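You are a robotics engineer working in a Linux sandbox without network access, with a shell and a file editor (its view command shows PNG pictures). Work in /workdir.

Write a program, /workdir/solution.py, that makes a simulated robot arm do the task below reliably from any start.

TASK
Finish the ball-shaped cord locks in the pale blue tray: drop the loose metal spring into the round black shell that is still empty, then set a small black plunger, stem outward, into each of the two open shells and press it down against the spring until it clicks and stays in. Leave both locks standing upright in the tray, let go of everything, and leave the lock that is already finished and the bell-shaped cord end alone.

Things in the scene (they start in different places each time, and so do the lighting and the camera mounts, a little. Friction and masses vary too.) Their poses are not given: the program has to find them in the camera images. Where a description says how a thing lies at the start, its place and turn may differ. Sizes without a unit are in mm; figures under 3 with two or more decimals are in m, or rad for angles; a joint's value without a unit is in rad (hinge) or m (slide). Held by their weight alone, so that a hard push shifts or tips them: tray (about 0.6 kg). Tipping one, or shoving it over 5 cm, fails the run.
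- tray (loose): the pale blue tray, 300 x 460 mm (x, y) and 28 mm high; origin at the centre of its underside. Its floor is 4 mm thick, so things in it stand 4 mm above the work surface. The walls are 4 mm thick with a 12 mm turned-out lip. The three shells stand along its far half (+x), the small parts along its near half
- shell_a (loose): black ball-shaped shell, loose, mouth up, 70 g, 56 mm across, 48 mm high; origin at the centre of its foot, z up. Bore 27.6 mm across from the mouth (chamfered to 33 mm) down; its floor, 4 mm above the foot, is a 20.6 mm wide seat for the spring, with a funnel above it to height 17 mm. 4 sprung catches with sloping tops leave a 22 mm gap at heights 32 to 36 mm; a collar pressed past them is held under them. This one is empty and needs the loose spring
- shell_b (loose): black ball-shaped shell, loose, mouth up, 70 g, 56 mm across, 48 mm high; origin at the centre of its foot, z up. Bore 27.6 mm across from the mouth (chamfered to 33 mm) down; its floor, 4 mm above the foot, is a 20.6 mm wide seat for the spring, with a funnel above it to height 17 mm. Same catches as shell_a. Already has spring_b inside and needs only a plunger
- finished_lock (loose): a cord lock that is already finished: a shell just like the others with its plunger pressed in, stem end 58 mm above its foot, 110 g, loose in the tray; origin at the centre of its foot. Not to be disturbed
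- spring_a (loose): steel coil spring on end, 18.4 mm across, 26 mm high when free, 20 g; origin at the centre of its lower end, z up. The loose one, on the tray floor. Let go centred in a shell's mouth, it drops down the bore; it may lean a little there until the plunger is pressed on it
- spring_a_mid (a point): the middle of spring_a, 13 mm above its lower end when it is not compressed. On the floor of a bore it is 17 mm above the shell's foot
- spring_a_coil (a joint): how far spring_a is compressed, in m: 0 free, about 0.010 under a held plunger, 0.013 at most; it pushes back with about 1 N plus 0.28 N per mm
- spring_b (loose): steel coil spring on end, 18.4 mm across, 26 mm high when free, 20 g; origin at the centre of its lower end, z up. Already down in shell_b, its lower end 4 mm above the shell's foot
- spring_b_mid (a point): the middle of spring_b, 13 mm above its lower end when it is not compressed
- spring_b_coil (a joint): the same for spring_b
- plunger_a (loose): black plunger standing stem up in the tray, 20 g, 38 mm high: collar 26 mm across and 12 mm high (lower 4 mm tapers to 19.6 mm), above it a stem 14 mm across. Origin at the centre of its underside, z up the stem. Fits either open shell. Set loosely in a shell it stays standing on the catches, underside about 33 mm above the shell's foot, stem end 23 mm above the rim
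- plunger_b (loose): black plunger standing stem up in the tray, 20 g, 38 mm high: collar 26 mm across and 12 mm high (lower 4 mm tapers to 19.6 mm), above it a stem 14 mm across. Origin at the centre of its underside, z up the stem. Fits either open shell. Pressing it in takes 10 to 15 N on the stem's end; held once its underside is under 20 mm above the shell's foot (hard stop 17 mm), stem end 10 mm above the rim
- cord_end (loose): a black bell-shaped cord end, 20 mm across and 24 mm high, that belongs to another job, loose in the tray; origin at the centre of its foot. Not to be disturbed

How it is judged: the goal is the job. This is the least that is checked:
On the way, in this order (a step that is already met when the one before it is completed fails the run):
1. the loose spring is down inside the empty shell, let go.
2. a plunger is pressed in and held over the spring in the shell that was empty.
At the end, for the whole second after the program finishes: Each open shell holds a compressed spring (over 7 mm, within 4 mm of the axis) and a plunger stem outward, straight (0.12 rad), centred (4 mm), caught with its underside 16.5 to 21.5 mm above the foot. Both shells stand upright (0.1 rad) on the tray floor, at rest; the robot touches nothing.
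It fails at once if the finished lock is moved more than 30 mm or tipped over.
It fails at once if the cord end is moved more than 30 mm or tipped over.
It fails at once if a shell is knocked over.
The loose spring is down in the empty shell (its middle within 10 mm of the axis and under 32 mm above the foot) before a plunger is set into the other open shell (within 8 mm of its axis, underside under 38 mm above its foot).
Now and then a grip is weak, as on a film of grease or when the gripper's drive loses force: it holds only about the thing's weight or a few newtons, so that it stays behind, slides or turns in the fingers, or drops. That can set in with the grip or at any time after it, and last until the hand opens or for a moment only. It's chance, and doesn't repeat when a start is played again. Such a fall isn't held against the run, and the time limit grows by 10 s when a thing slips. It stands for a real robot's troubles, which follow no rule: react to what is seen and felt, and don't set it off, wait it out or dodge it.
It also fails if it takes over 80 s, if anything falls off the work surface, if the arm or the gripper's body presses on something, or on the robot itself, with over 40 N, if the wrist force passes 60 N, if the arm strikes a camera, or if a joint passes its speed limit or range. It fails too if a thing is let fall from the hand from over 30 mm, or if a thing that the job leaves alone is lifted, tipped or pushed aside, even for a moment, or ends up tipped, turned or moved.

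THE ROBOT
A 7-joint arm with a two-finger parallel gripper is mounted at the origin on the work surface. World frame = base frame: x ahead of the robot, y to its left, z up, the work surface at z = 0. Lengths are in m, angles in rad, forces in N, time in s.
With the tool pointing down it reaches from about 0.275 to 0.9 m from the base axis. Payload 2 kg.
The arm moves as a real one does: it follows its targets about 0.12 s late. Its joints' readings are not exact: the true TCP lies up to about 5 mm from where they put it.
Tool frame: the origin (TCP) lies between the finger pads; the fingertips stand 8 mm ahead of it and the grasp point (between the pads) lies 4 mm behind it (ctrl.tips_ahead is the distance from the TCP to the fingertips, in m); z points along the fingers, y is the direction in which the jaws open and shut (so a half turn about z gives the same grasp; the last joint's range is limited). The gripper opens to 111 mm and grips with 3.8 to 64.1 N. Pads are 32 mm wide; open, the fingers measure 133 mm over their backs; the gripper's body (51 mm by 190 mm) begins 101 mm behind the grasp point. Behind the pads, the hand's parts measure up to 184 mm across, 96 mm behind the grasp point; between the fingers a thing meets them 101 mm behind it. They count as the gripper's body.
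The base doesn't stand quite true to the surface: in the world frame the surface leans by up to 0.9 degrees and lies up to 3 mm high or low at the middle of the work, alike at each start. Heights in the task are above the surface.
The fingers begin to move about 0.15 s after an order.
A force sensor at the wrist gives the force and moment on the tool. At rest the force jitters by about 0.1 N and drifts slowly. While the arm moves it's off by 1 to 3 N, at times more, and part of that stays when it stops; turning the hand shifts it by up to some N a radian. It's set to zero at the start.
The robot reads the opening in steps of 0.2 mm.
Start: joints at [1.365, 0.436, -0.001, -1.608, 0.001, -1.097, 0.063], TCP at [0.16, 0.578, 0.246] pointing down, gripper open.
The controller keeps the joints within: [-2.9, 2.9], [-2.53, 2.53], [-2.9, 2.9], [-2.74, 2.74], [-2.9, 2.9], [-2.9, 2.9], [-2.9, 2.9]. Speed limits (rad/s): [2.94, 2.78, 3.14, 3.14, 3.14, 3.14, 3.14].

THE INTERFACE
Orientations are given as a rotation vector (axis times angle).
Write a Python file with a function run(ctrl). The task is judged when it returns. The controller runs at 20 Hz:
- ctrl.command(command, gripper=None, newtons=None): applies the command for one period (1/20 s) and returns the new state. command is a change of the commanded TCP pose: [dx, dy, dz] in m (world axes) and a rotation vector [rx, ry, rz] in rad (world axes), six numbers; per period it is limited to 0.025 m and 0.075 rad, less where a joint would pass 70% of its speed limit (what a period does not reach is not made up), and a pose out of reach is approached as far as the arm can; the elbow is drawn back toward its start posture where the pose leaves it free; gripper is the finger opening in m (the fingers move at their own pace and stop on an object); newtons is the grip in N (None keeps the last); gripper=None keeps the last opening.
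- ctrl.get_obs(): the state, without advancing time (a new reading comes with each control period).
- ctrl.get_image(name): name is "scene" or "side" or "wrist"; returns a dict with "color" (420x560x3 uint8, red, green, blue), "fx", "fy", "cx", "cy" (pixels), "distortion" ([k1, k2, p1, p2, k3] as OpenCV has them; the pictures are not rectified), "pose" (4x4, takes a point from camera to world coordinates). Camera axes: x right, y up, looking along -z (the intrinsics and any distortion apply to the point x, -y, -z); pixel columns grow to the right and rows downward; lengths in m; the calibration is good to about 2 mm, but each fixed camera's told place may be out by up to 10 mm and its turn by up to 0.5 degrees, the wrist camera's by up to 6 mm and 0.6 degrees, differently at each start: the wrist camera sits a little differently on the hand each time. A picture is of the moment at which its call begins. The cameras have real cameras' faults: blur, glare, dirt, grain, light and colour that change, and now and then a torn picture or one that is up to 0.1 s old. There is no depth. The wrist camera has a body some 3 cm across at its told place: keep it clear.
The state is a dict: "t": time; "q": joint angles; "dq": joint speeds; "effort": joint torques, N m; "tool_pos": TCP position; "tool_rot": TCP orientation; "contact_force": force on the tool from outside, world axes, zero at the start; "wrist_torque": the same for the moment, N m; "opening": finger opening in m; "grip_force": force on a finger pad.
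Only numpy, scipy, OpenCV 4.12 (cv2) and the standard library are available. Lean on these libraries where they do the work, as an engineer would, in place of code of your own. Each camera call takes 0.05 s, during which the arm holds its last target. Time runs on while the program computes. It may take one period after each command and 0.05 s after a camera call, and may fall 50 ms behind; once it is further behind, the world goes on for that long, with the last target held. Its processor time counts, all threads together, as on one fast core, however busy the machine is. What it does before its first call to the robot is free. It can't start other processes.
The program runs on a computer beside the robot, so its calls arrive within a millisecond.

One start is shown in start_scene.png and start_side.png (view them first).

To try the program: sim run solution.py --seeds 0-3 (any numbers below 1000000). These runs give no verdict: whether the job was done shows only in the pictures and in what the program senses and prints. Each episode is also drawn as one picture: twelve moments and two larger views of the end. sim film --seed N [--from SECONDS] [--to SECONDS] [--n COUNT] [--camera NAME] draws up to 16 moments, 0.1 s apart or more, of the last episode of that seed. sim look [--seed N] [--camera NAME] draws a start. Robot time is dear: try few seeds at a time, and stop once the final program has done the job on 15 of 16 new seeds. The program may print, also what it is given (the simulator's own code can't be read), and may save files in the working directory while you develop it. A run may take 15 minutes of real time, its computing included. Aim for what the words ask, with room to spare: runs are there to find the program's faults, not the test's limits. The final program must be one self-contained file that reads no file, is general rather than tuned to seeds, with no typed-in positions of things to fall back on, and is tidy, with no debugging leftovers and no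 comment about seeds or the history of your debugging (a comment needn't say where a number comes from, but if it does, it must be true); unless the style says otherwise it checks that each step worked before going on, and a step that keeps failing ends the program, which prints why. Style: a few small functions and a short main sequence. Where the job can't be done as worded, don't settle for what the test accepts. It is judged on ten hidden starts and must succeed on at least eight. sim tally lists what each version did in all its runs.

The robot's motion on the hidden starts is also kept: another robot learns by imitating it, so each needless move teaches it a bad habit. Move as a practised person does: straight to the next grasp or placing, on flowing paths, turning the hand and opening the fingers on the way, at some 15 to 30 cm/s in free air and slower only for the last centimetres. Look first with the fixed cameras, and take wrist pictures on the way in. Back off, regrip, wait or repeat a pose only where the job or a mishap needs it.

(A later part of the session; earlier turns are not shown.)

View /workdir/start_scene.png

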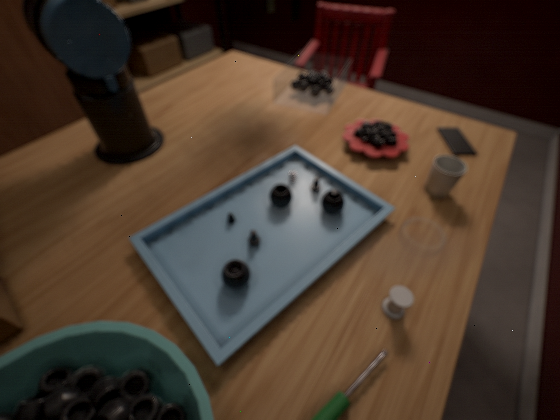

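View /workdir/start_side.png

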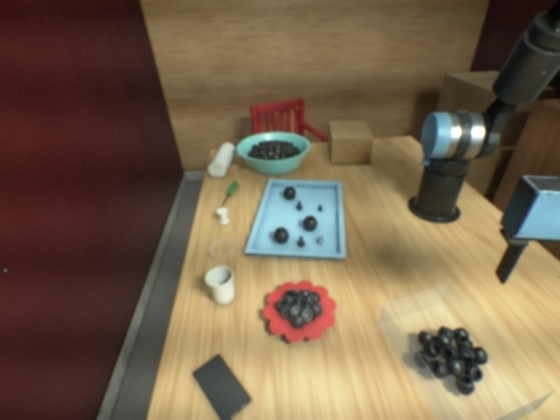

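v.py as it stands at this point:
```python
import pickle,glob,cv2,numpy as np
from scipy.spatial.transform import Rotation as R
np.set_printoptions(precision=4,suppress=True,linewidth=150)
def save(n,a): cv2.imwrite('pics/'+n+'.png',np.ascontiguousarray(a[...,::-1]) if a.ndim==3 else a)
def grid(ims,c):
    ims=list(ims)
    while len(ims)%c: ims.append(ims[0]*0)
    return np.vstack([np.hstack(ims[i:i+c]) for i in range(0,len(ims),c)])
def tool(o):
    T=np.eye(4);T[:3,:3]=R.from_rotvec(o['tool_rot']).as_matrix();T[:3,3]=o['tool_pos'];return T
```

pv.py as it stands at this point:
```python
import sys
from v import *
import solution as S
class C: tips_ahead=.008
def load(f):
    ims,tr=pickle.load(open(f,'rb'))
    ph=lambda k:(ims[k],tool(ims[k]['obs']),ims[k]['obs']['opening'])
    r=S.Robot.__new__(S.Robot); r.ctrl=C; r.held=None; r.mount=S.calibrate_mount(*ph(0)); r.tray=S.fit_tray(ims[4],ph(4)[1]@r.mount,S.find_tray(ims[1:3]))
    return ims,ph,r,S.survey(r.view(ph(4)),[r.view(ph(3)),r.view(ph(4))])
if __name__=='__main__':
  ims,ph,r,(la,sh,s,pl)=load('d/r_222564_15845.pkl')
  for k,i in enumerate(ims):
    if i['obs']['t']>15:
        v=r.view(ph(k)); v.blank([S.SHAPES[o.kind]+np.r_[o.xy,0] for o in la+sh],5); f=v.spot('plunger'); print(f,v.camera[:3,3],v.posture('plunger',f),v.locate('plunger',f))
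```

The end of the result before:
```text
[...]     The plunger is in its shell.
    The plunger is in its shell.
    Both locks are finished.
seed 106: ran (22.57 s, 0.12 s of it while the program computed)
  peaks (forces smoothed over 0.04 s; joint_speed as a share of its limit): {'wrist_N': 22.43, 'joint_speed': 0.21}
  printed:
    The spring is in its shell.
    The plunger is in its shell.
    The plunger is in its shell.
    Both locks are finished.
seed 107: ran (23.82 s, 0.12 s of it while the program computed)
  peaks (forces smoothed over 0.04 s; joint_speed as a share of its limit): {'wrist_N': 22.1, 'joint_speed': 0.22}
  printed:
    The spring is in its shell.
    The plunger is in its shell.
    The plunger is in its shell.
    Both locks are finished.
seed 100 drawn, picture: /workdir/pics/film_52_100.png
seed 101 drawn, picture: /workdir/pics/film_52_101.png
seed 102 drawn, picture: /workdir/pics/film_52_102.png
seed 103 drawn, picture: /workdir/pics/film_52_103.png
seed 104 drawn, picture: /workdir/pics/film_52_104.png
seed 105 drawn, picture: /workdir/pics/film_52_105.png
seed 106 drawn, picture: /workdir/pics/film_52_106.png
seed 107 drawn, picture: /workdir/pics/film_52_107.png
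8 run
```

```bash
cd /workdir; cat > ends.py <<'E'
import sys
from v import *
o=[]
for f in sorted(glob.glob(sys.argv[1])):
    a=cv2.imread(f)[...,::-1]; w=a[675:1045,:600]; s=cv2.resize(a[825:1010,780:1000],(400,370),interpolation=cv2.INTER_CUBIC); o.append(np.hstack([w,s]))
save('a',grid(o,2))
E
python3 ends.py 'pics/film_52_*'
```

View /workdir/pics/a.png

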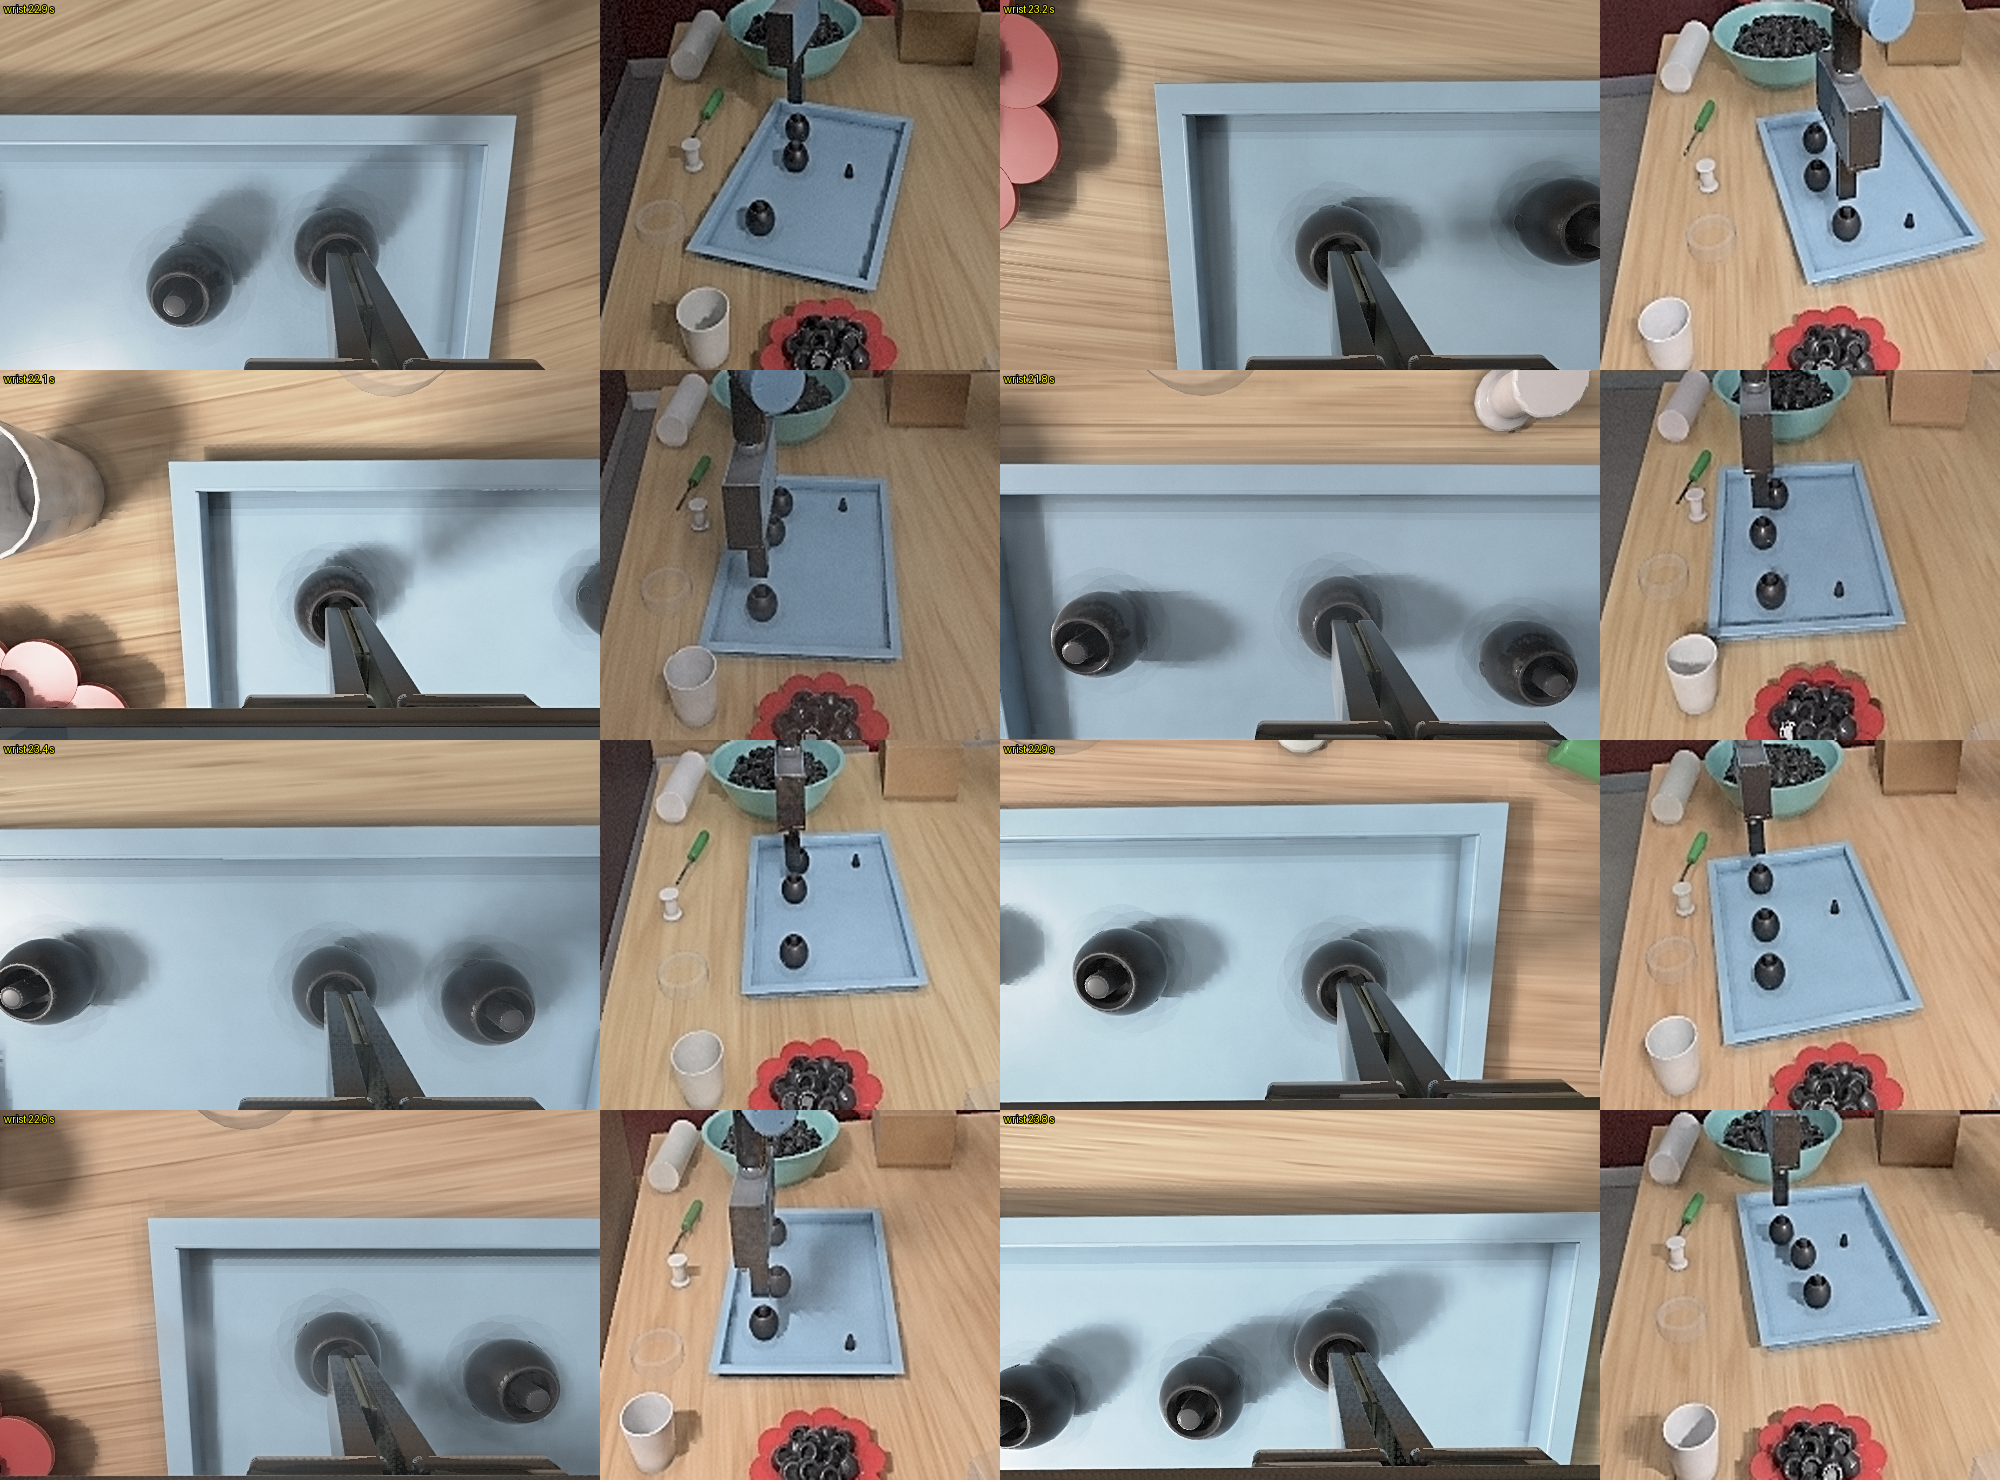

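```bash
cd /workdir; sim run solution.py --seeds 108-115 | grep -v "is in its shell\|drawn"; python3 ends.py 'pics/film_53_*'; python3 -c "
from pv import *
hs=np.arange(.05,.076,.001)
for f in sorted(glob.glob('old/r_2232*')+glob.glob('old/r_222[5]2*')+glob.glob('d/r_*')):
  ims,ph,r,(la,sh,s,pl)=load(f); first=S.shortest_order(pl,sh)[0][1]; v=r.view(ph(len(ims)-1 if '2232' in f else len(ims)-2)); out=[]
  for n,t in (('pressed',first),('finished',la[0])):
    u=v.pixels(np.r_[t.xy,.05])
    if 40<u[0]<520 and 40<u[1]<290:
      t.xy=v.locate('shell',t.xy)[0]; sc=[v.stem_seen(t,h) for h in hs]; out.append('%s %.0f mm (%.2f)'%(n,hs[np.argmax(sc)]*1e3,max(sc)))
  print(f[-9:],out)
"
```

View /workdir/pics/a.png

```text
seed 108: ran (23.55 s, 0.15 s of it while the program computed)
  peaks (forces smoothed over 0.04 s; joint_speed as a share of its limit): {'wrist_N': 22.0, 'joint_speed': 0.2}
  printed:
    Both locks are finished.
seed 109: ran (23.78 s, 0.13 s of it while the program computed)
  peaks (forces smoothed over 0.04 s; joint_speed as a share of its limit): {'wrist_N': 22.28, 'joint_speed': 0.18}
  printed:
    Both locks are finished.
seed 110: ran (22.0 s, 0.15 s of it while the program computed)
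  peaks (forces smoothed over 0.04 s; joint_speed as a share of its limit): {'wrist_N': 24.08, 'joint_speed': 0.21}
  printed:
    Both locks are finished.
seed 111: ran (23.9 s, 0.15 s of it while the program computed)
  peaks (forces smoothed over 0.04 s; joint_speed as a share of its limit): {'wrist_N': 22.17, 'joint_speed': 0.22}
  printed:
    Both locks are finished.
seed 112: ran (22.98 s, 0.13 s of it while the program computed)
  peaks (forces smoothed over 0.04 s; joint_speed as a share of its limit): {'wrist_N': 22.68, 'joint_speed': 0.2}
  printed:
    Both locks are finished.
seed 113: ran (25.07 s, 0.12 s of it while the program computed)
  peaks (forces smoothed over 0.04 s; joint_speed as a share of its limit): {'wrist_N': 22.17, 'joint_speed': 0.21}
  printed:
    Both locks are finished.
seed 114: ran (23.48 s, 0.13 s of it while the program computed)
  peaks (forces smoothed over 0.04 s; joint_speed as a share of its limit): {'wrist_N': 21.57, 'joint_speed': 0.33}
  printed:
    Both locks are finished.
seed 115: ran (22.82 s, 0.12 s of it while the program computed)
  peaks (forces smoothed over 0.04 s; joint_speed as a share of its limit): {'wrist_N': 23.7, 'joint_speed': 0.21}
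  printed:
    Both locks are finished.
8 run
18252.pkl []
_6998.pkl []
_6995.pkl []
_7000.pkl []
_6996.pkl ['pressed 56 mm (0.18)']
11234.pkl ['finished 58 mm (0.28)']
11232.pkl []
11233.pkl ['pressed 59 mm (0.12)']
Traceback (most recent call last):
  File "/workdir/ends.py", line 6, in <module>
    save('a',grid(o,2))
             ~~~~^^^^^
  File "/workdir/v.py", line 8, in grid
    return np.vstack([np.hstack(ims[i:i+c]) for i in range(0,len(ims),c)])
           ~~~~~~~~~^^^^^^^^^^^^^^^^^^^^^^^^^^^^^^^^^^^^^^^^^^^^^^^^^^^^^^
ValueError: need at least one array to concatenate
```

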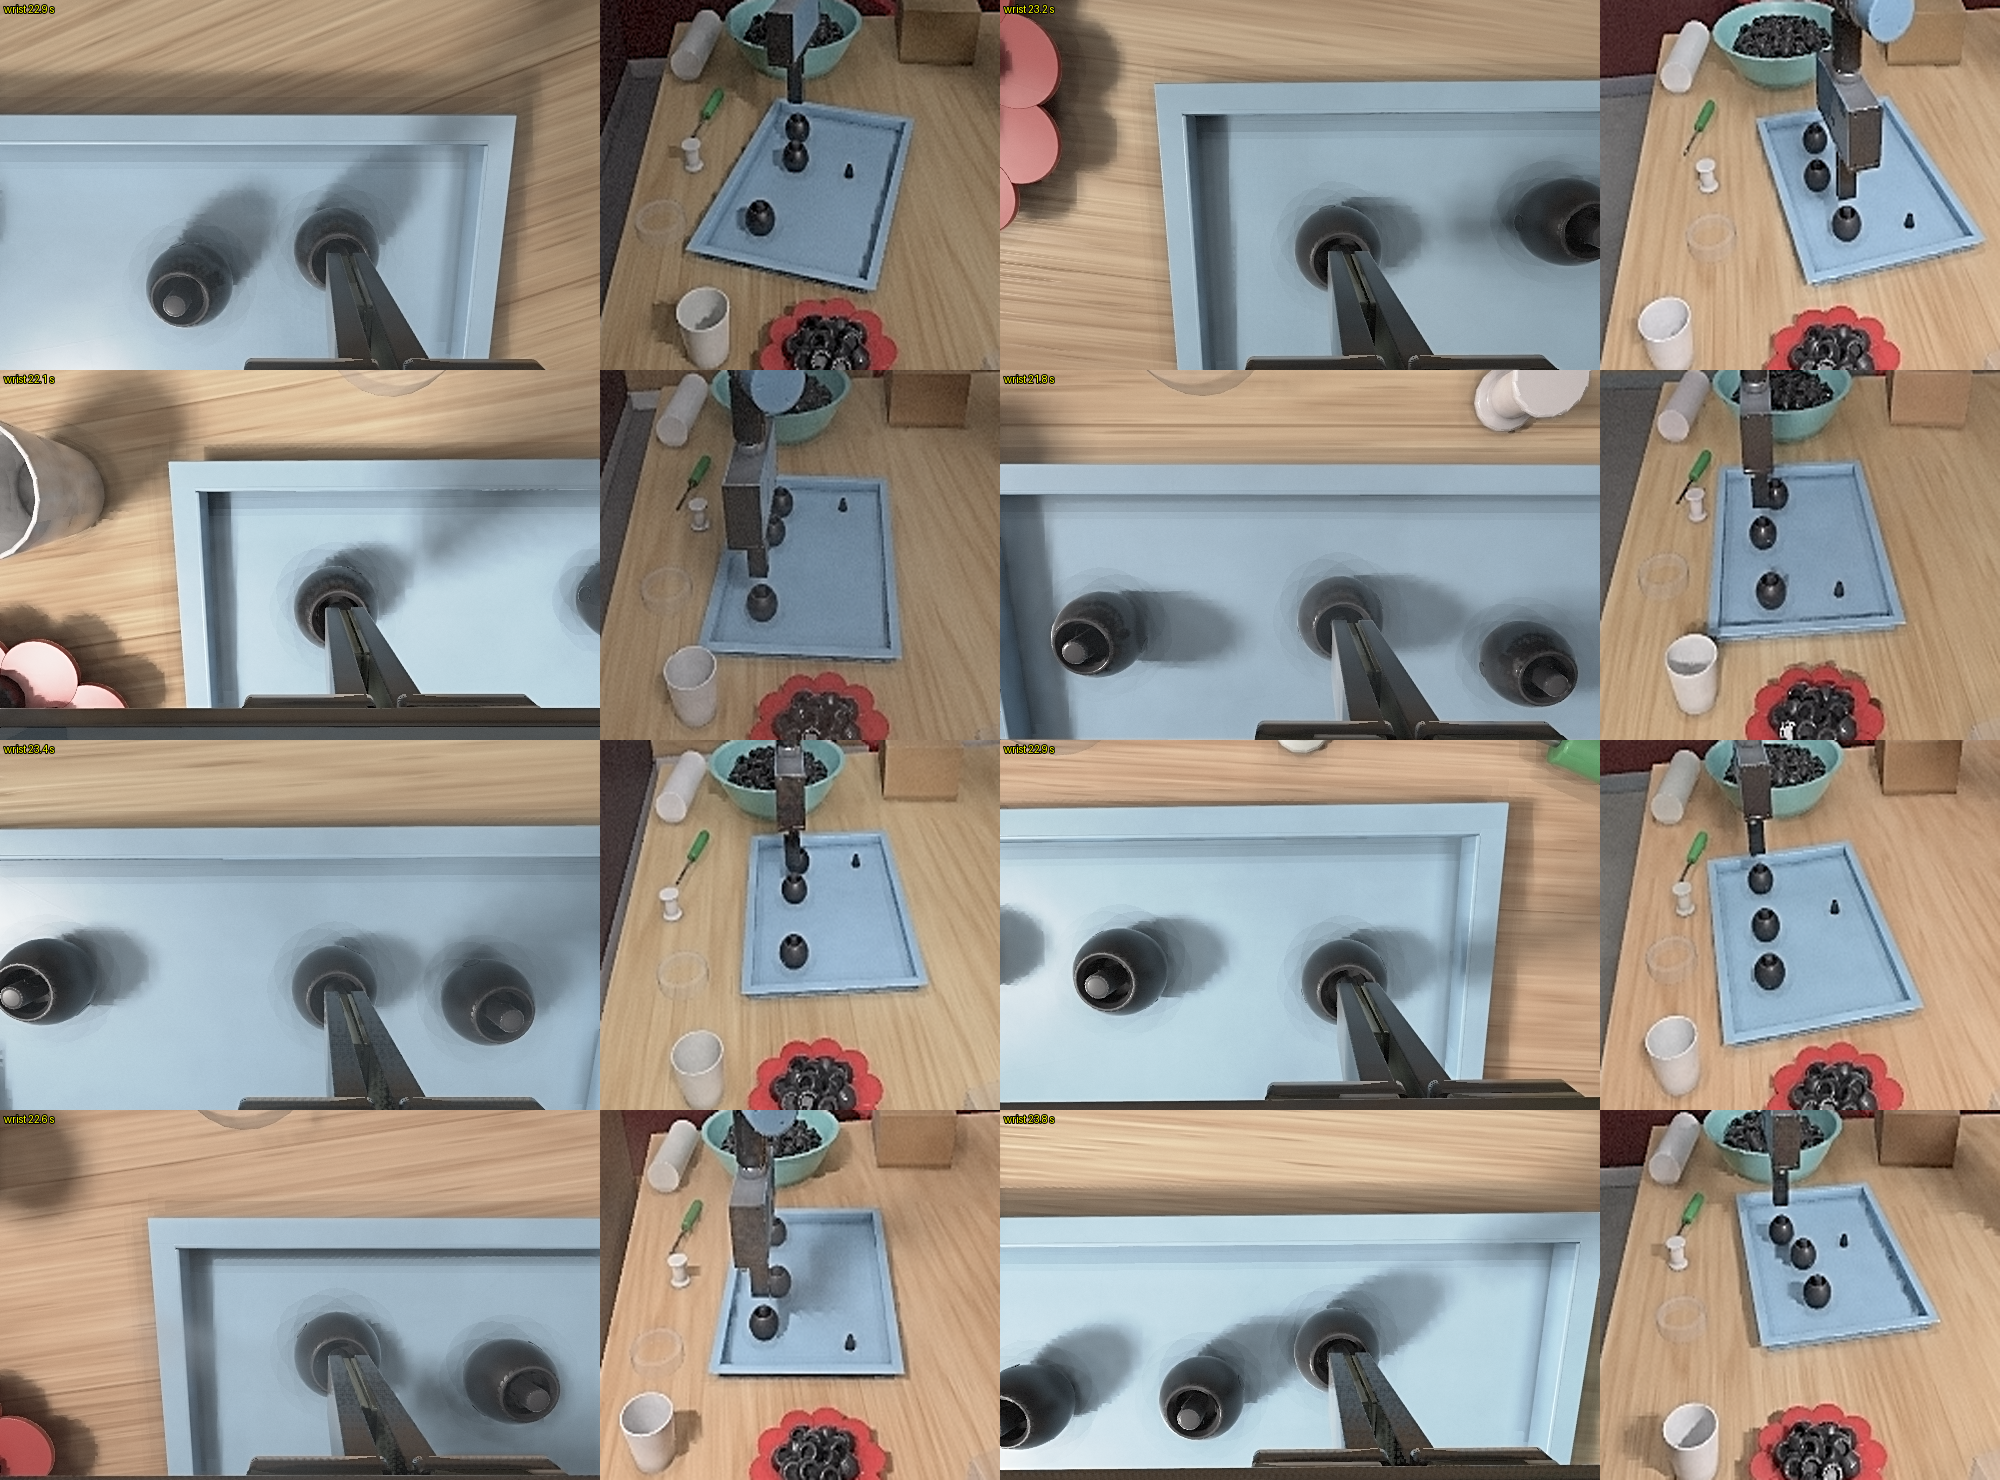

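```bash
cd /workdir; ls pics | grep -E "_1(0[89]|1[0-5])"; python3 ends.py 'pics/film_6*_1[01]?.png'; sim tally | tail -30; grep -nE "DBG|seed|open\(" solution.py
```

View /workdir/pics/a.png

```text
film_60_108.png
film_60_109.png
film_60_110.png
film_60_111.png
film_60_112.png
film_60_113.png
film_60_114.png
film_60_115.png
versions 1-4: 15 runs
version 5, dev.py: 8 runs, on seeds 4,6-12; peak wrist force 22 N, highest fall 18 mm, largest shift of a thing to be left alone 0 mm
version 6, dev.py: 4 runs, on seeds 13-16; peak wrist force 28 N, highest fall 15 mm, largest shift of a thing to be left alone 0 mm
version 7, devi.py: 1 runs, on seeds 17; peak wrist force 5 N, highest fall 27 mm, largest shift of a thing to be left alone 0 mm
version 8, devi.py: 2 runs, on seeds 18-19; peak wrist force 22 N, highest fall 40 mm, largest shift of a thing to be left alone 0 mm
version 9, devi.py: 2 runs, on seeds 20-21; peak wrist force 21 N, highest fall 62 mm, largest shift of a thing to be left alone 0 mm
version 10, devi.py: 1 runs, on seeds 20; peak wrist force 22 N, highest fall 54 mm, largest shift of a thing to be left alone 0 mm
version 11, devi.py: 3 runs, on seeds 22-24; peak wrist force 23 N, highest fall 54 mm, largest shift of a thing to be left alone 0 mm
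version 12, devi.py: 3 runs, on seeds 24-26; peak wrist force 22 N, highest fall 44 mm, largest shift of a thing to be left alone 0 mm
version 13, devi.py: 1 runs, on seeds 27; peak wrist force 39 N, highest fall 16 mm, largest shift of a thing to be left alone 0 mm
version 14, devi.py: 3 runs, on seeds 27-29; peak wrist force 23 N, highest fall 17 mm, largest shift of a thing to be left alone 0 mm
version 15, dev.py: 1 runs, on seeds 30; peak wrist force 21 N, highest fall 13 mm, largest shift of a thing to be left alone 0 mm
version 16, solution.py as it stands: 16 runs, on seeds 100-115; peak wrist force 24 N, highest fall 16 mm, largest shift of a thing to be left alone 0 mm
```

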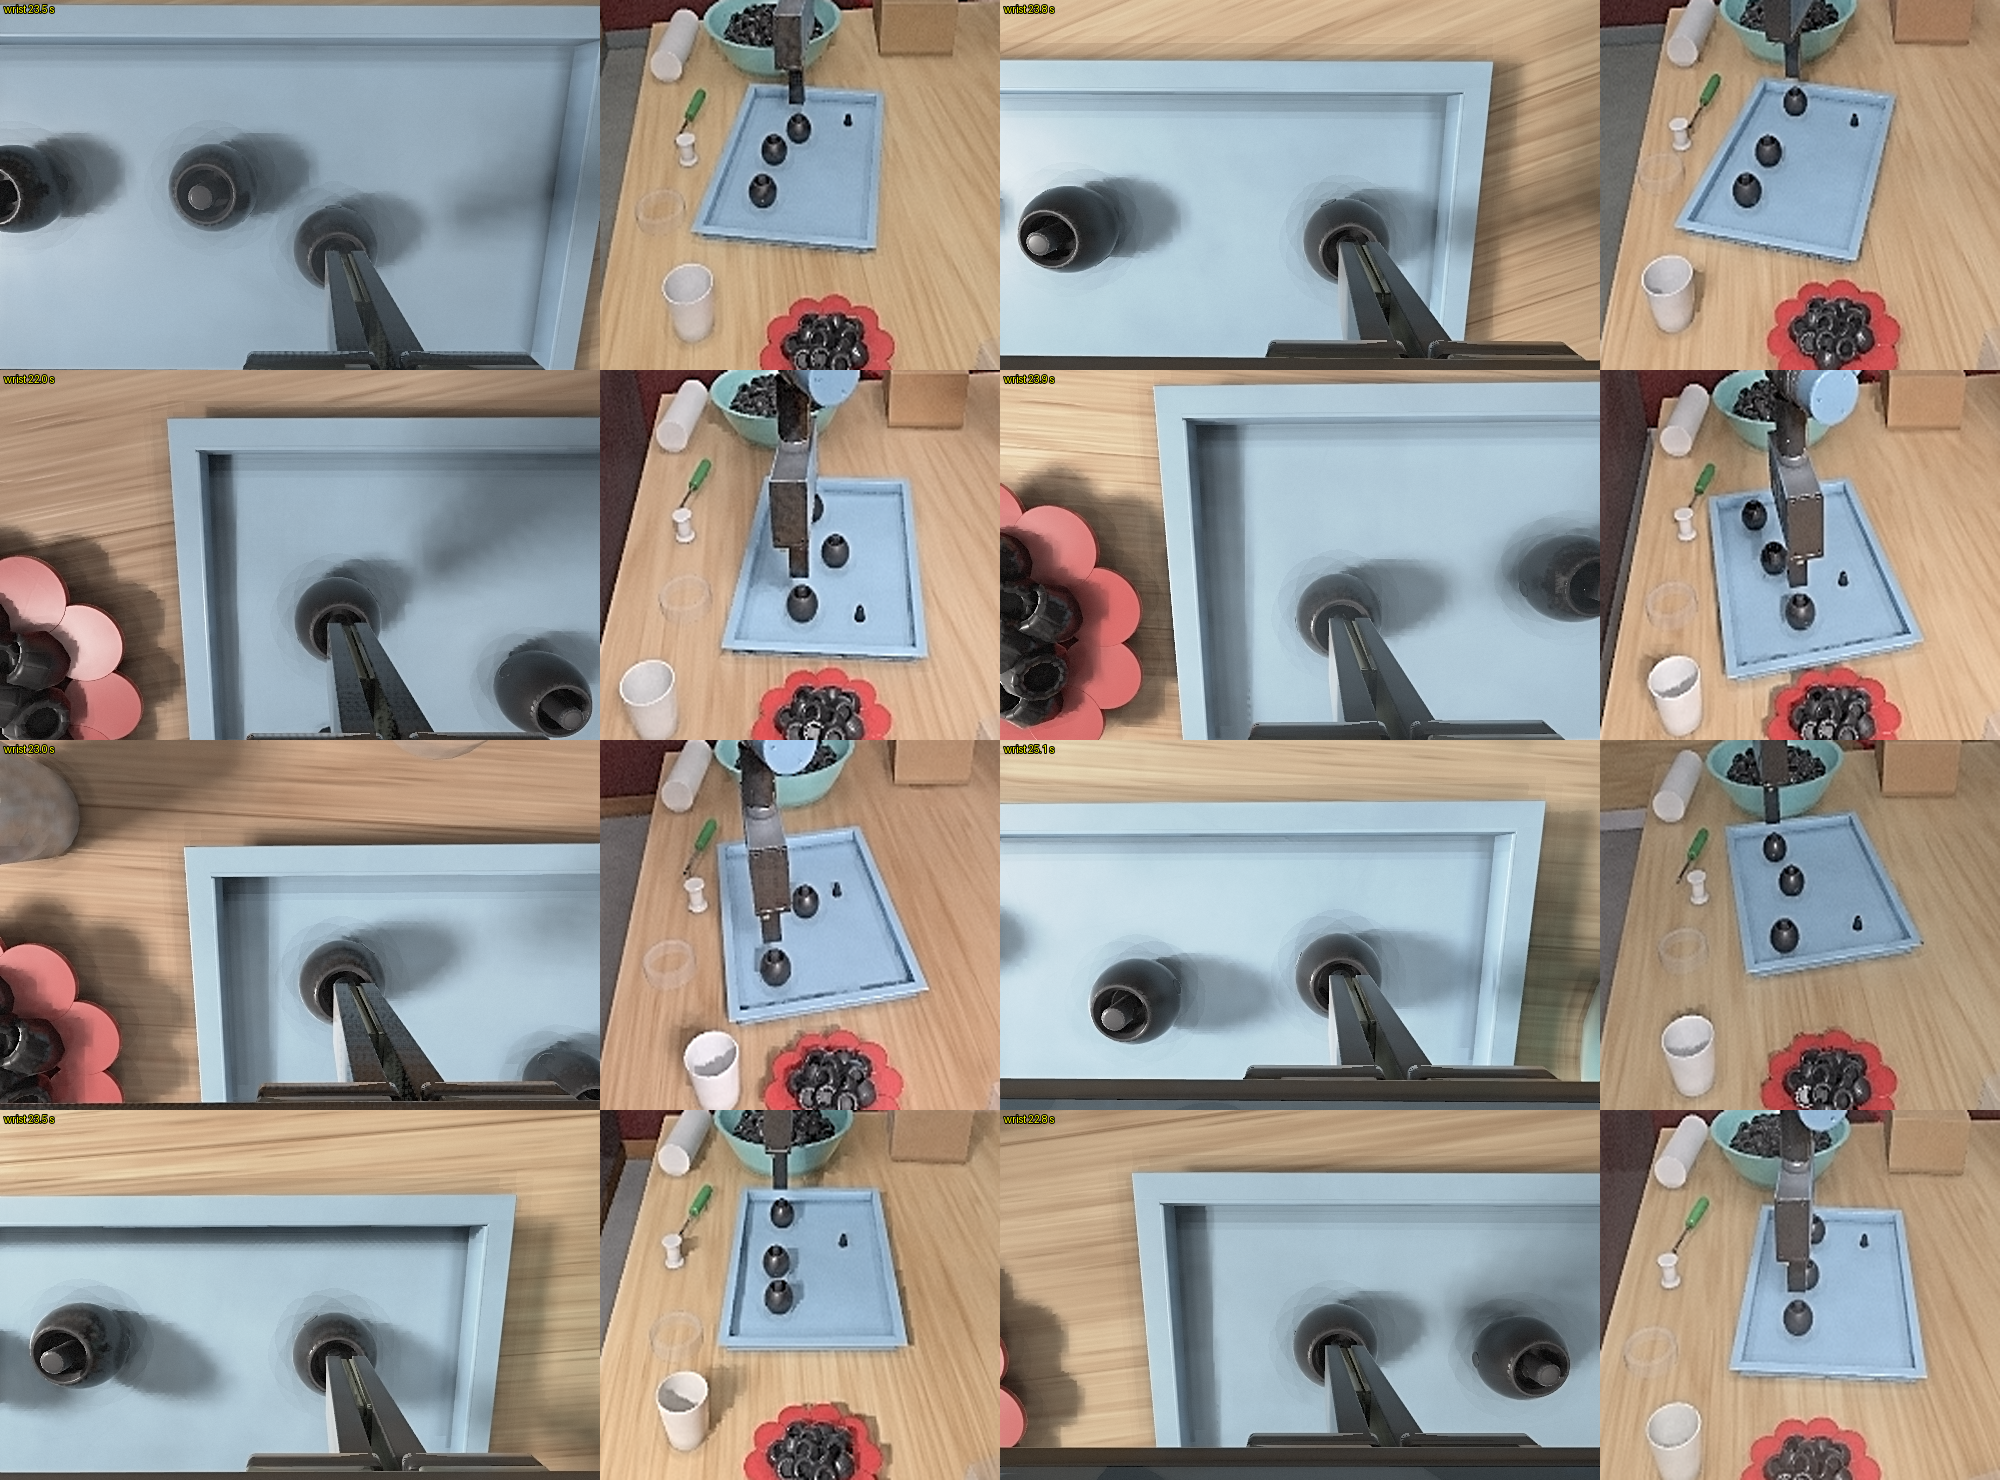

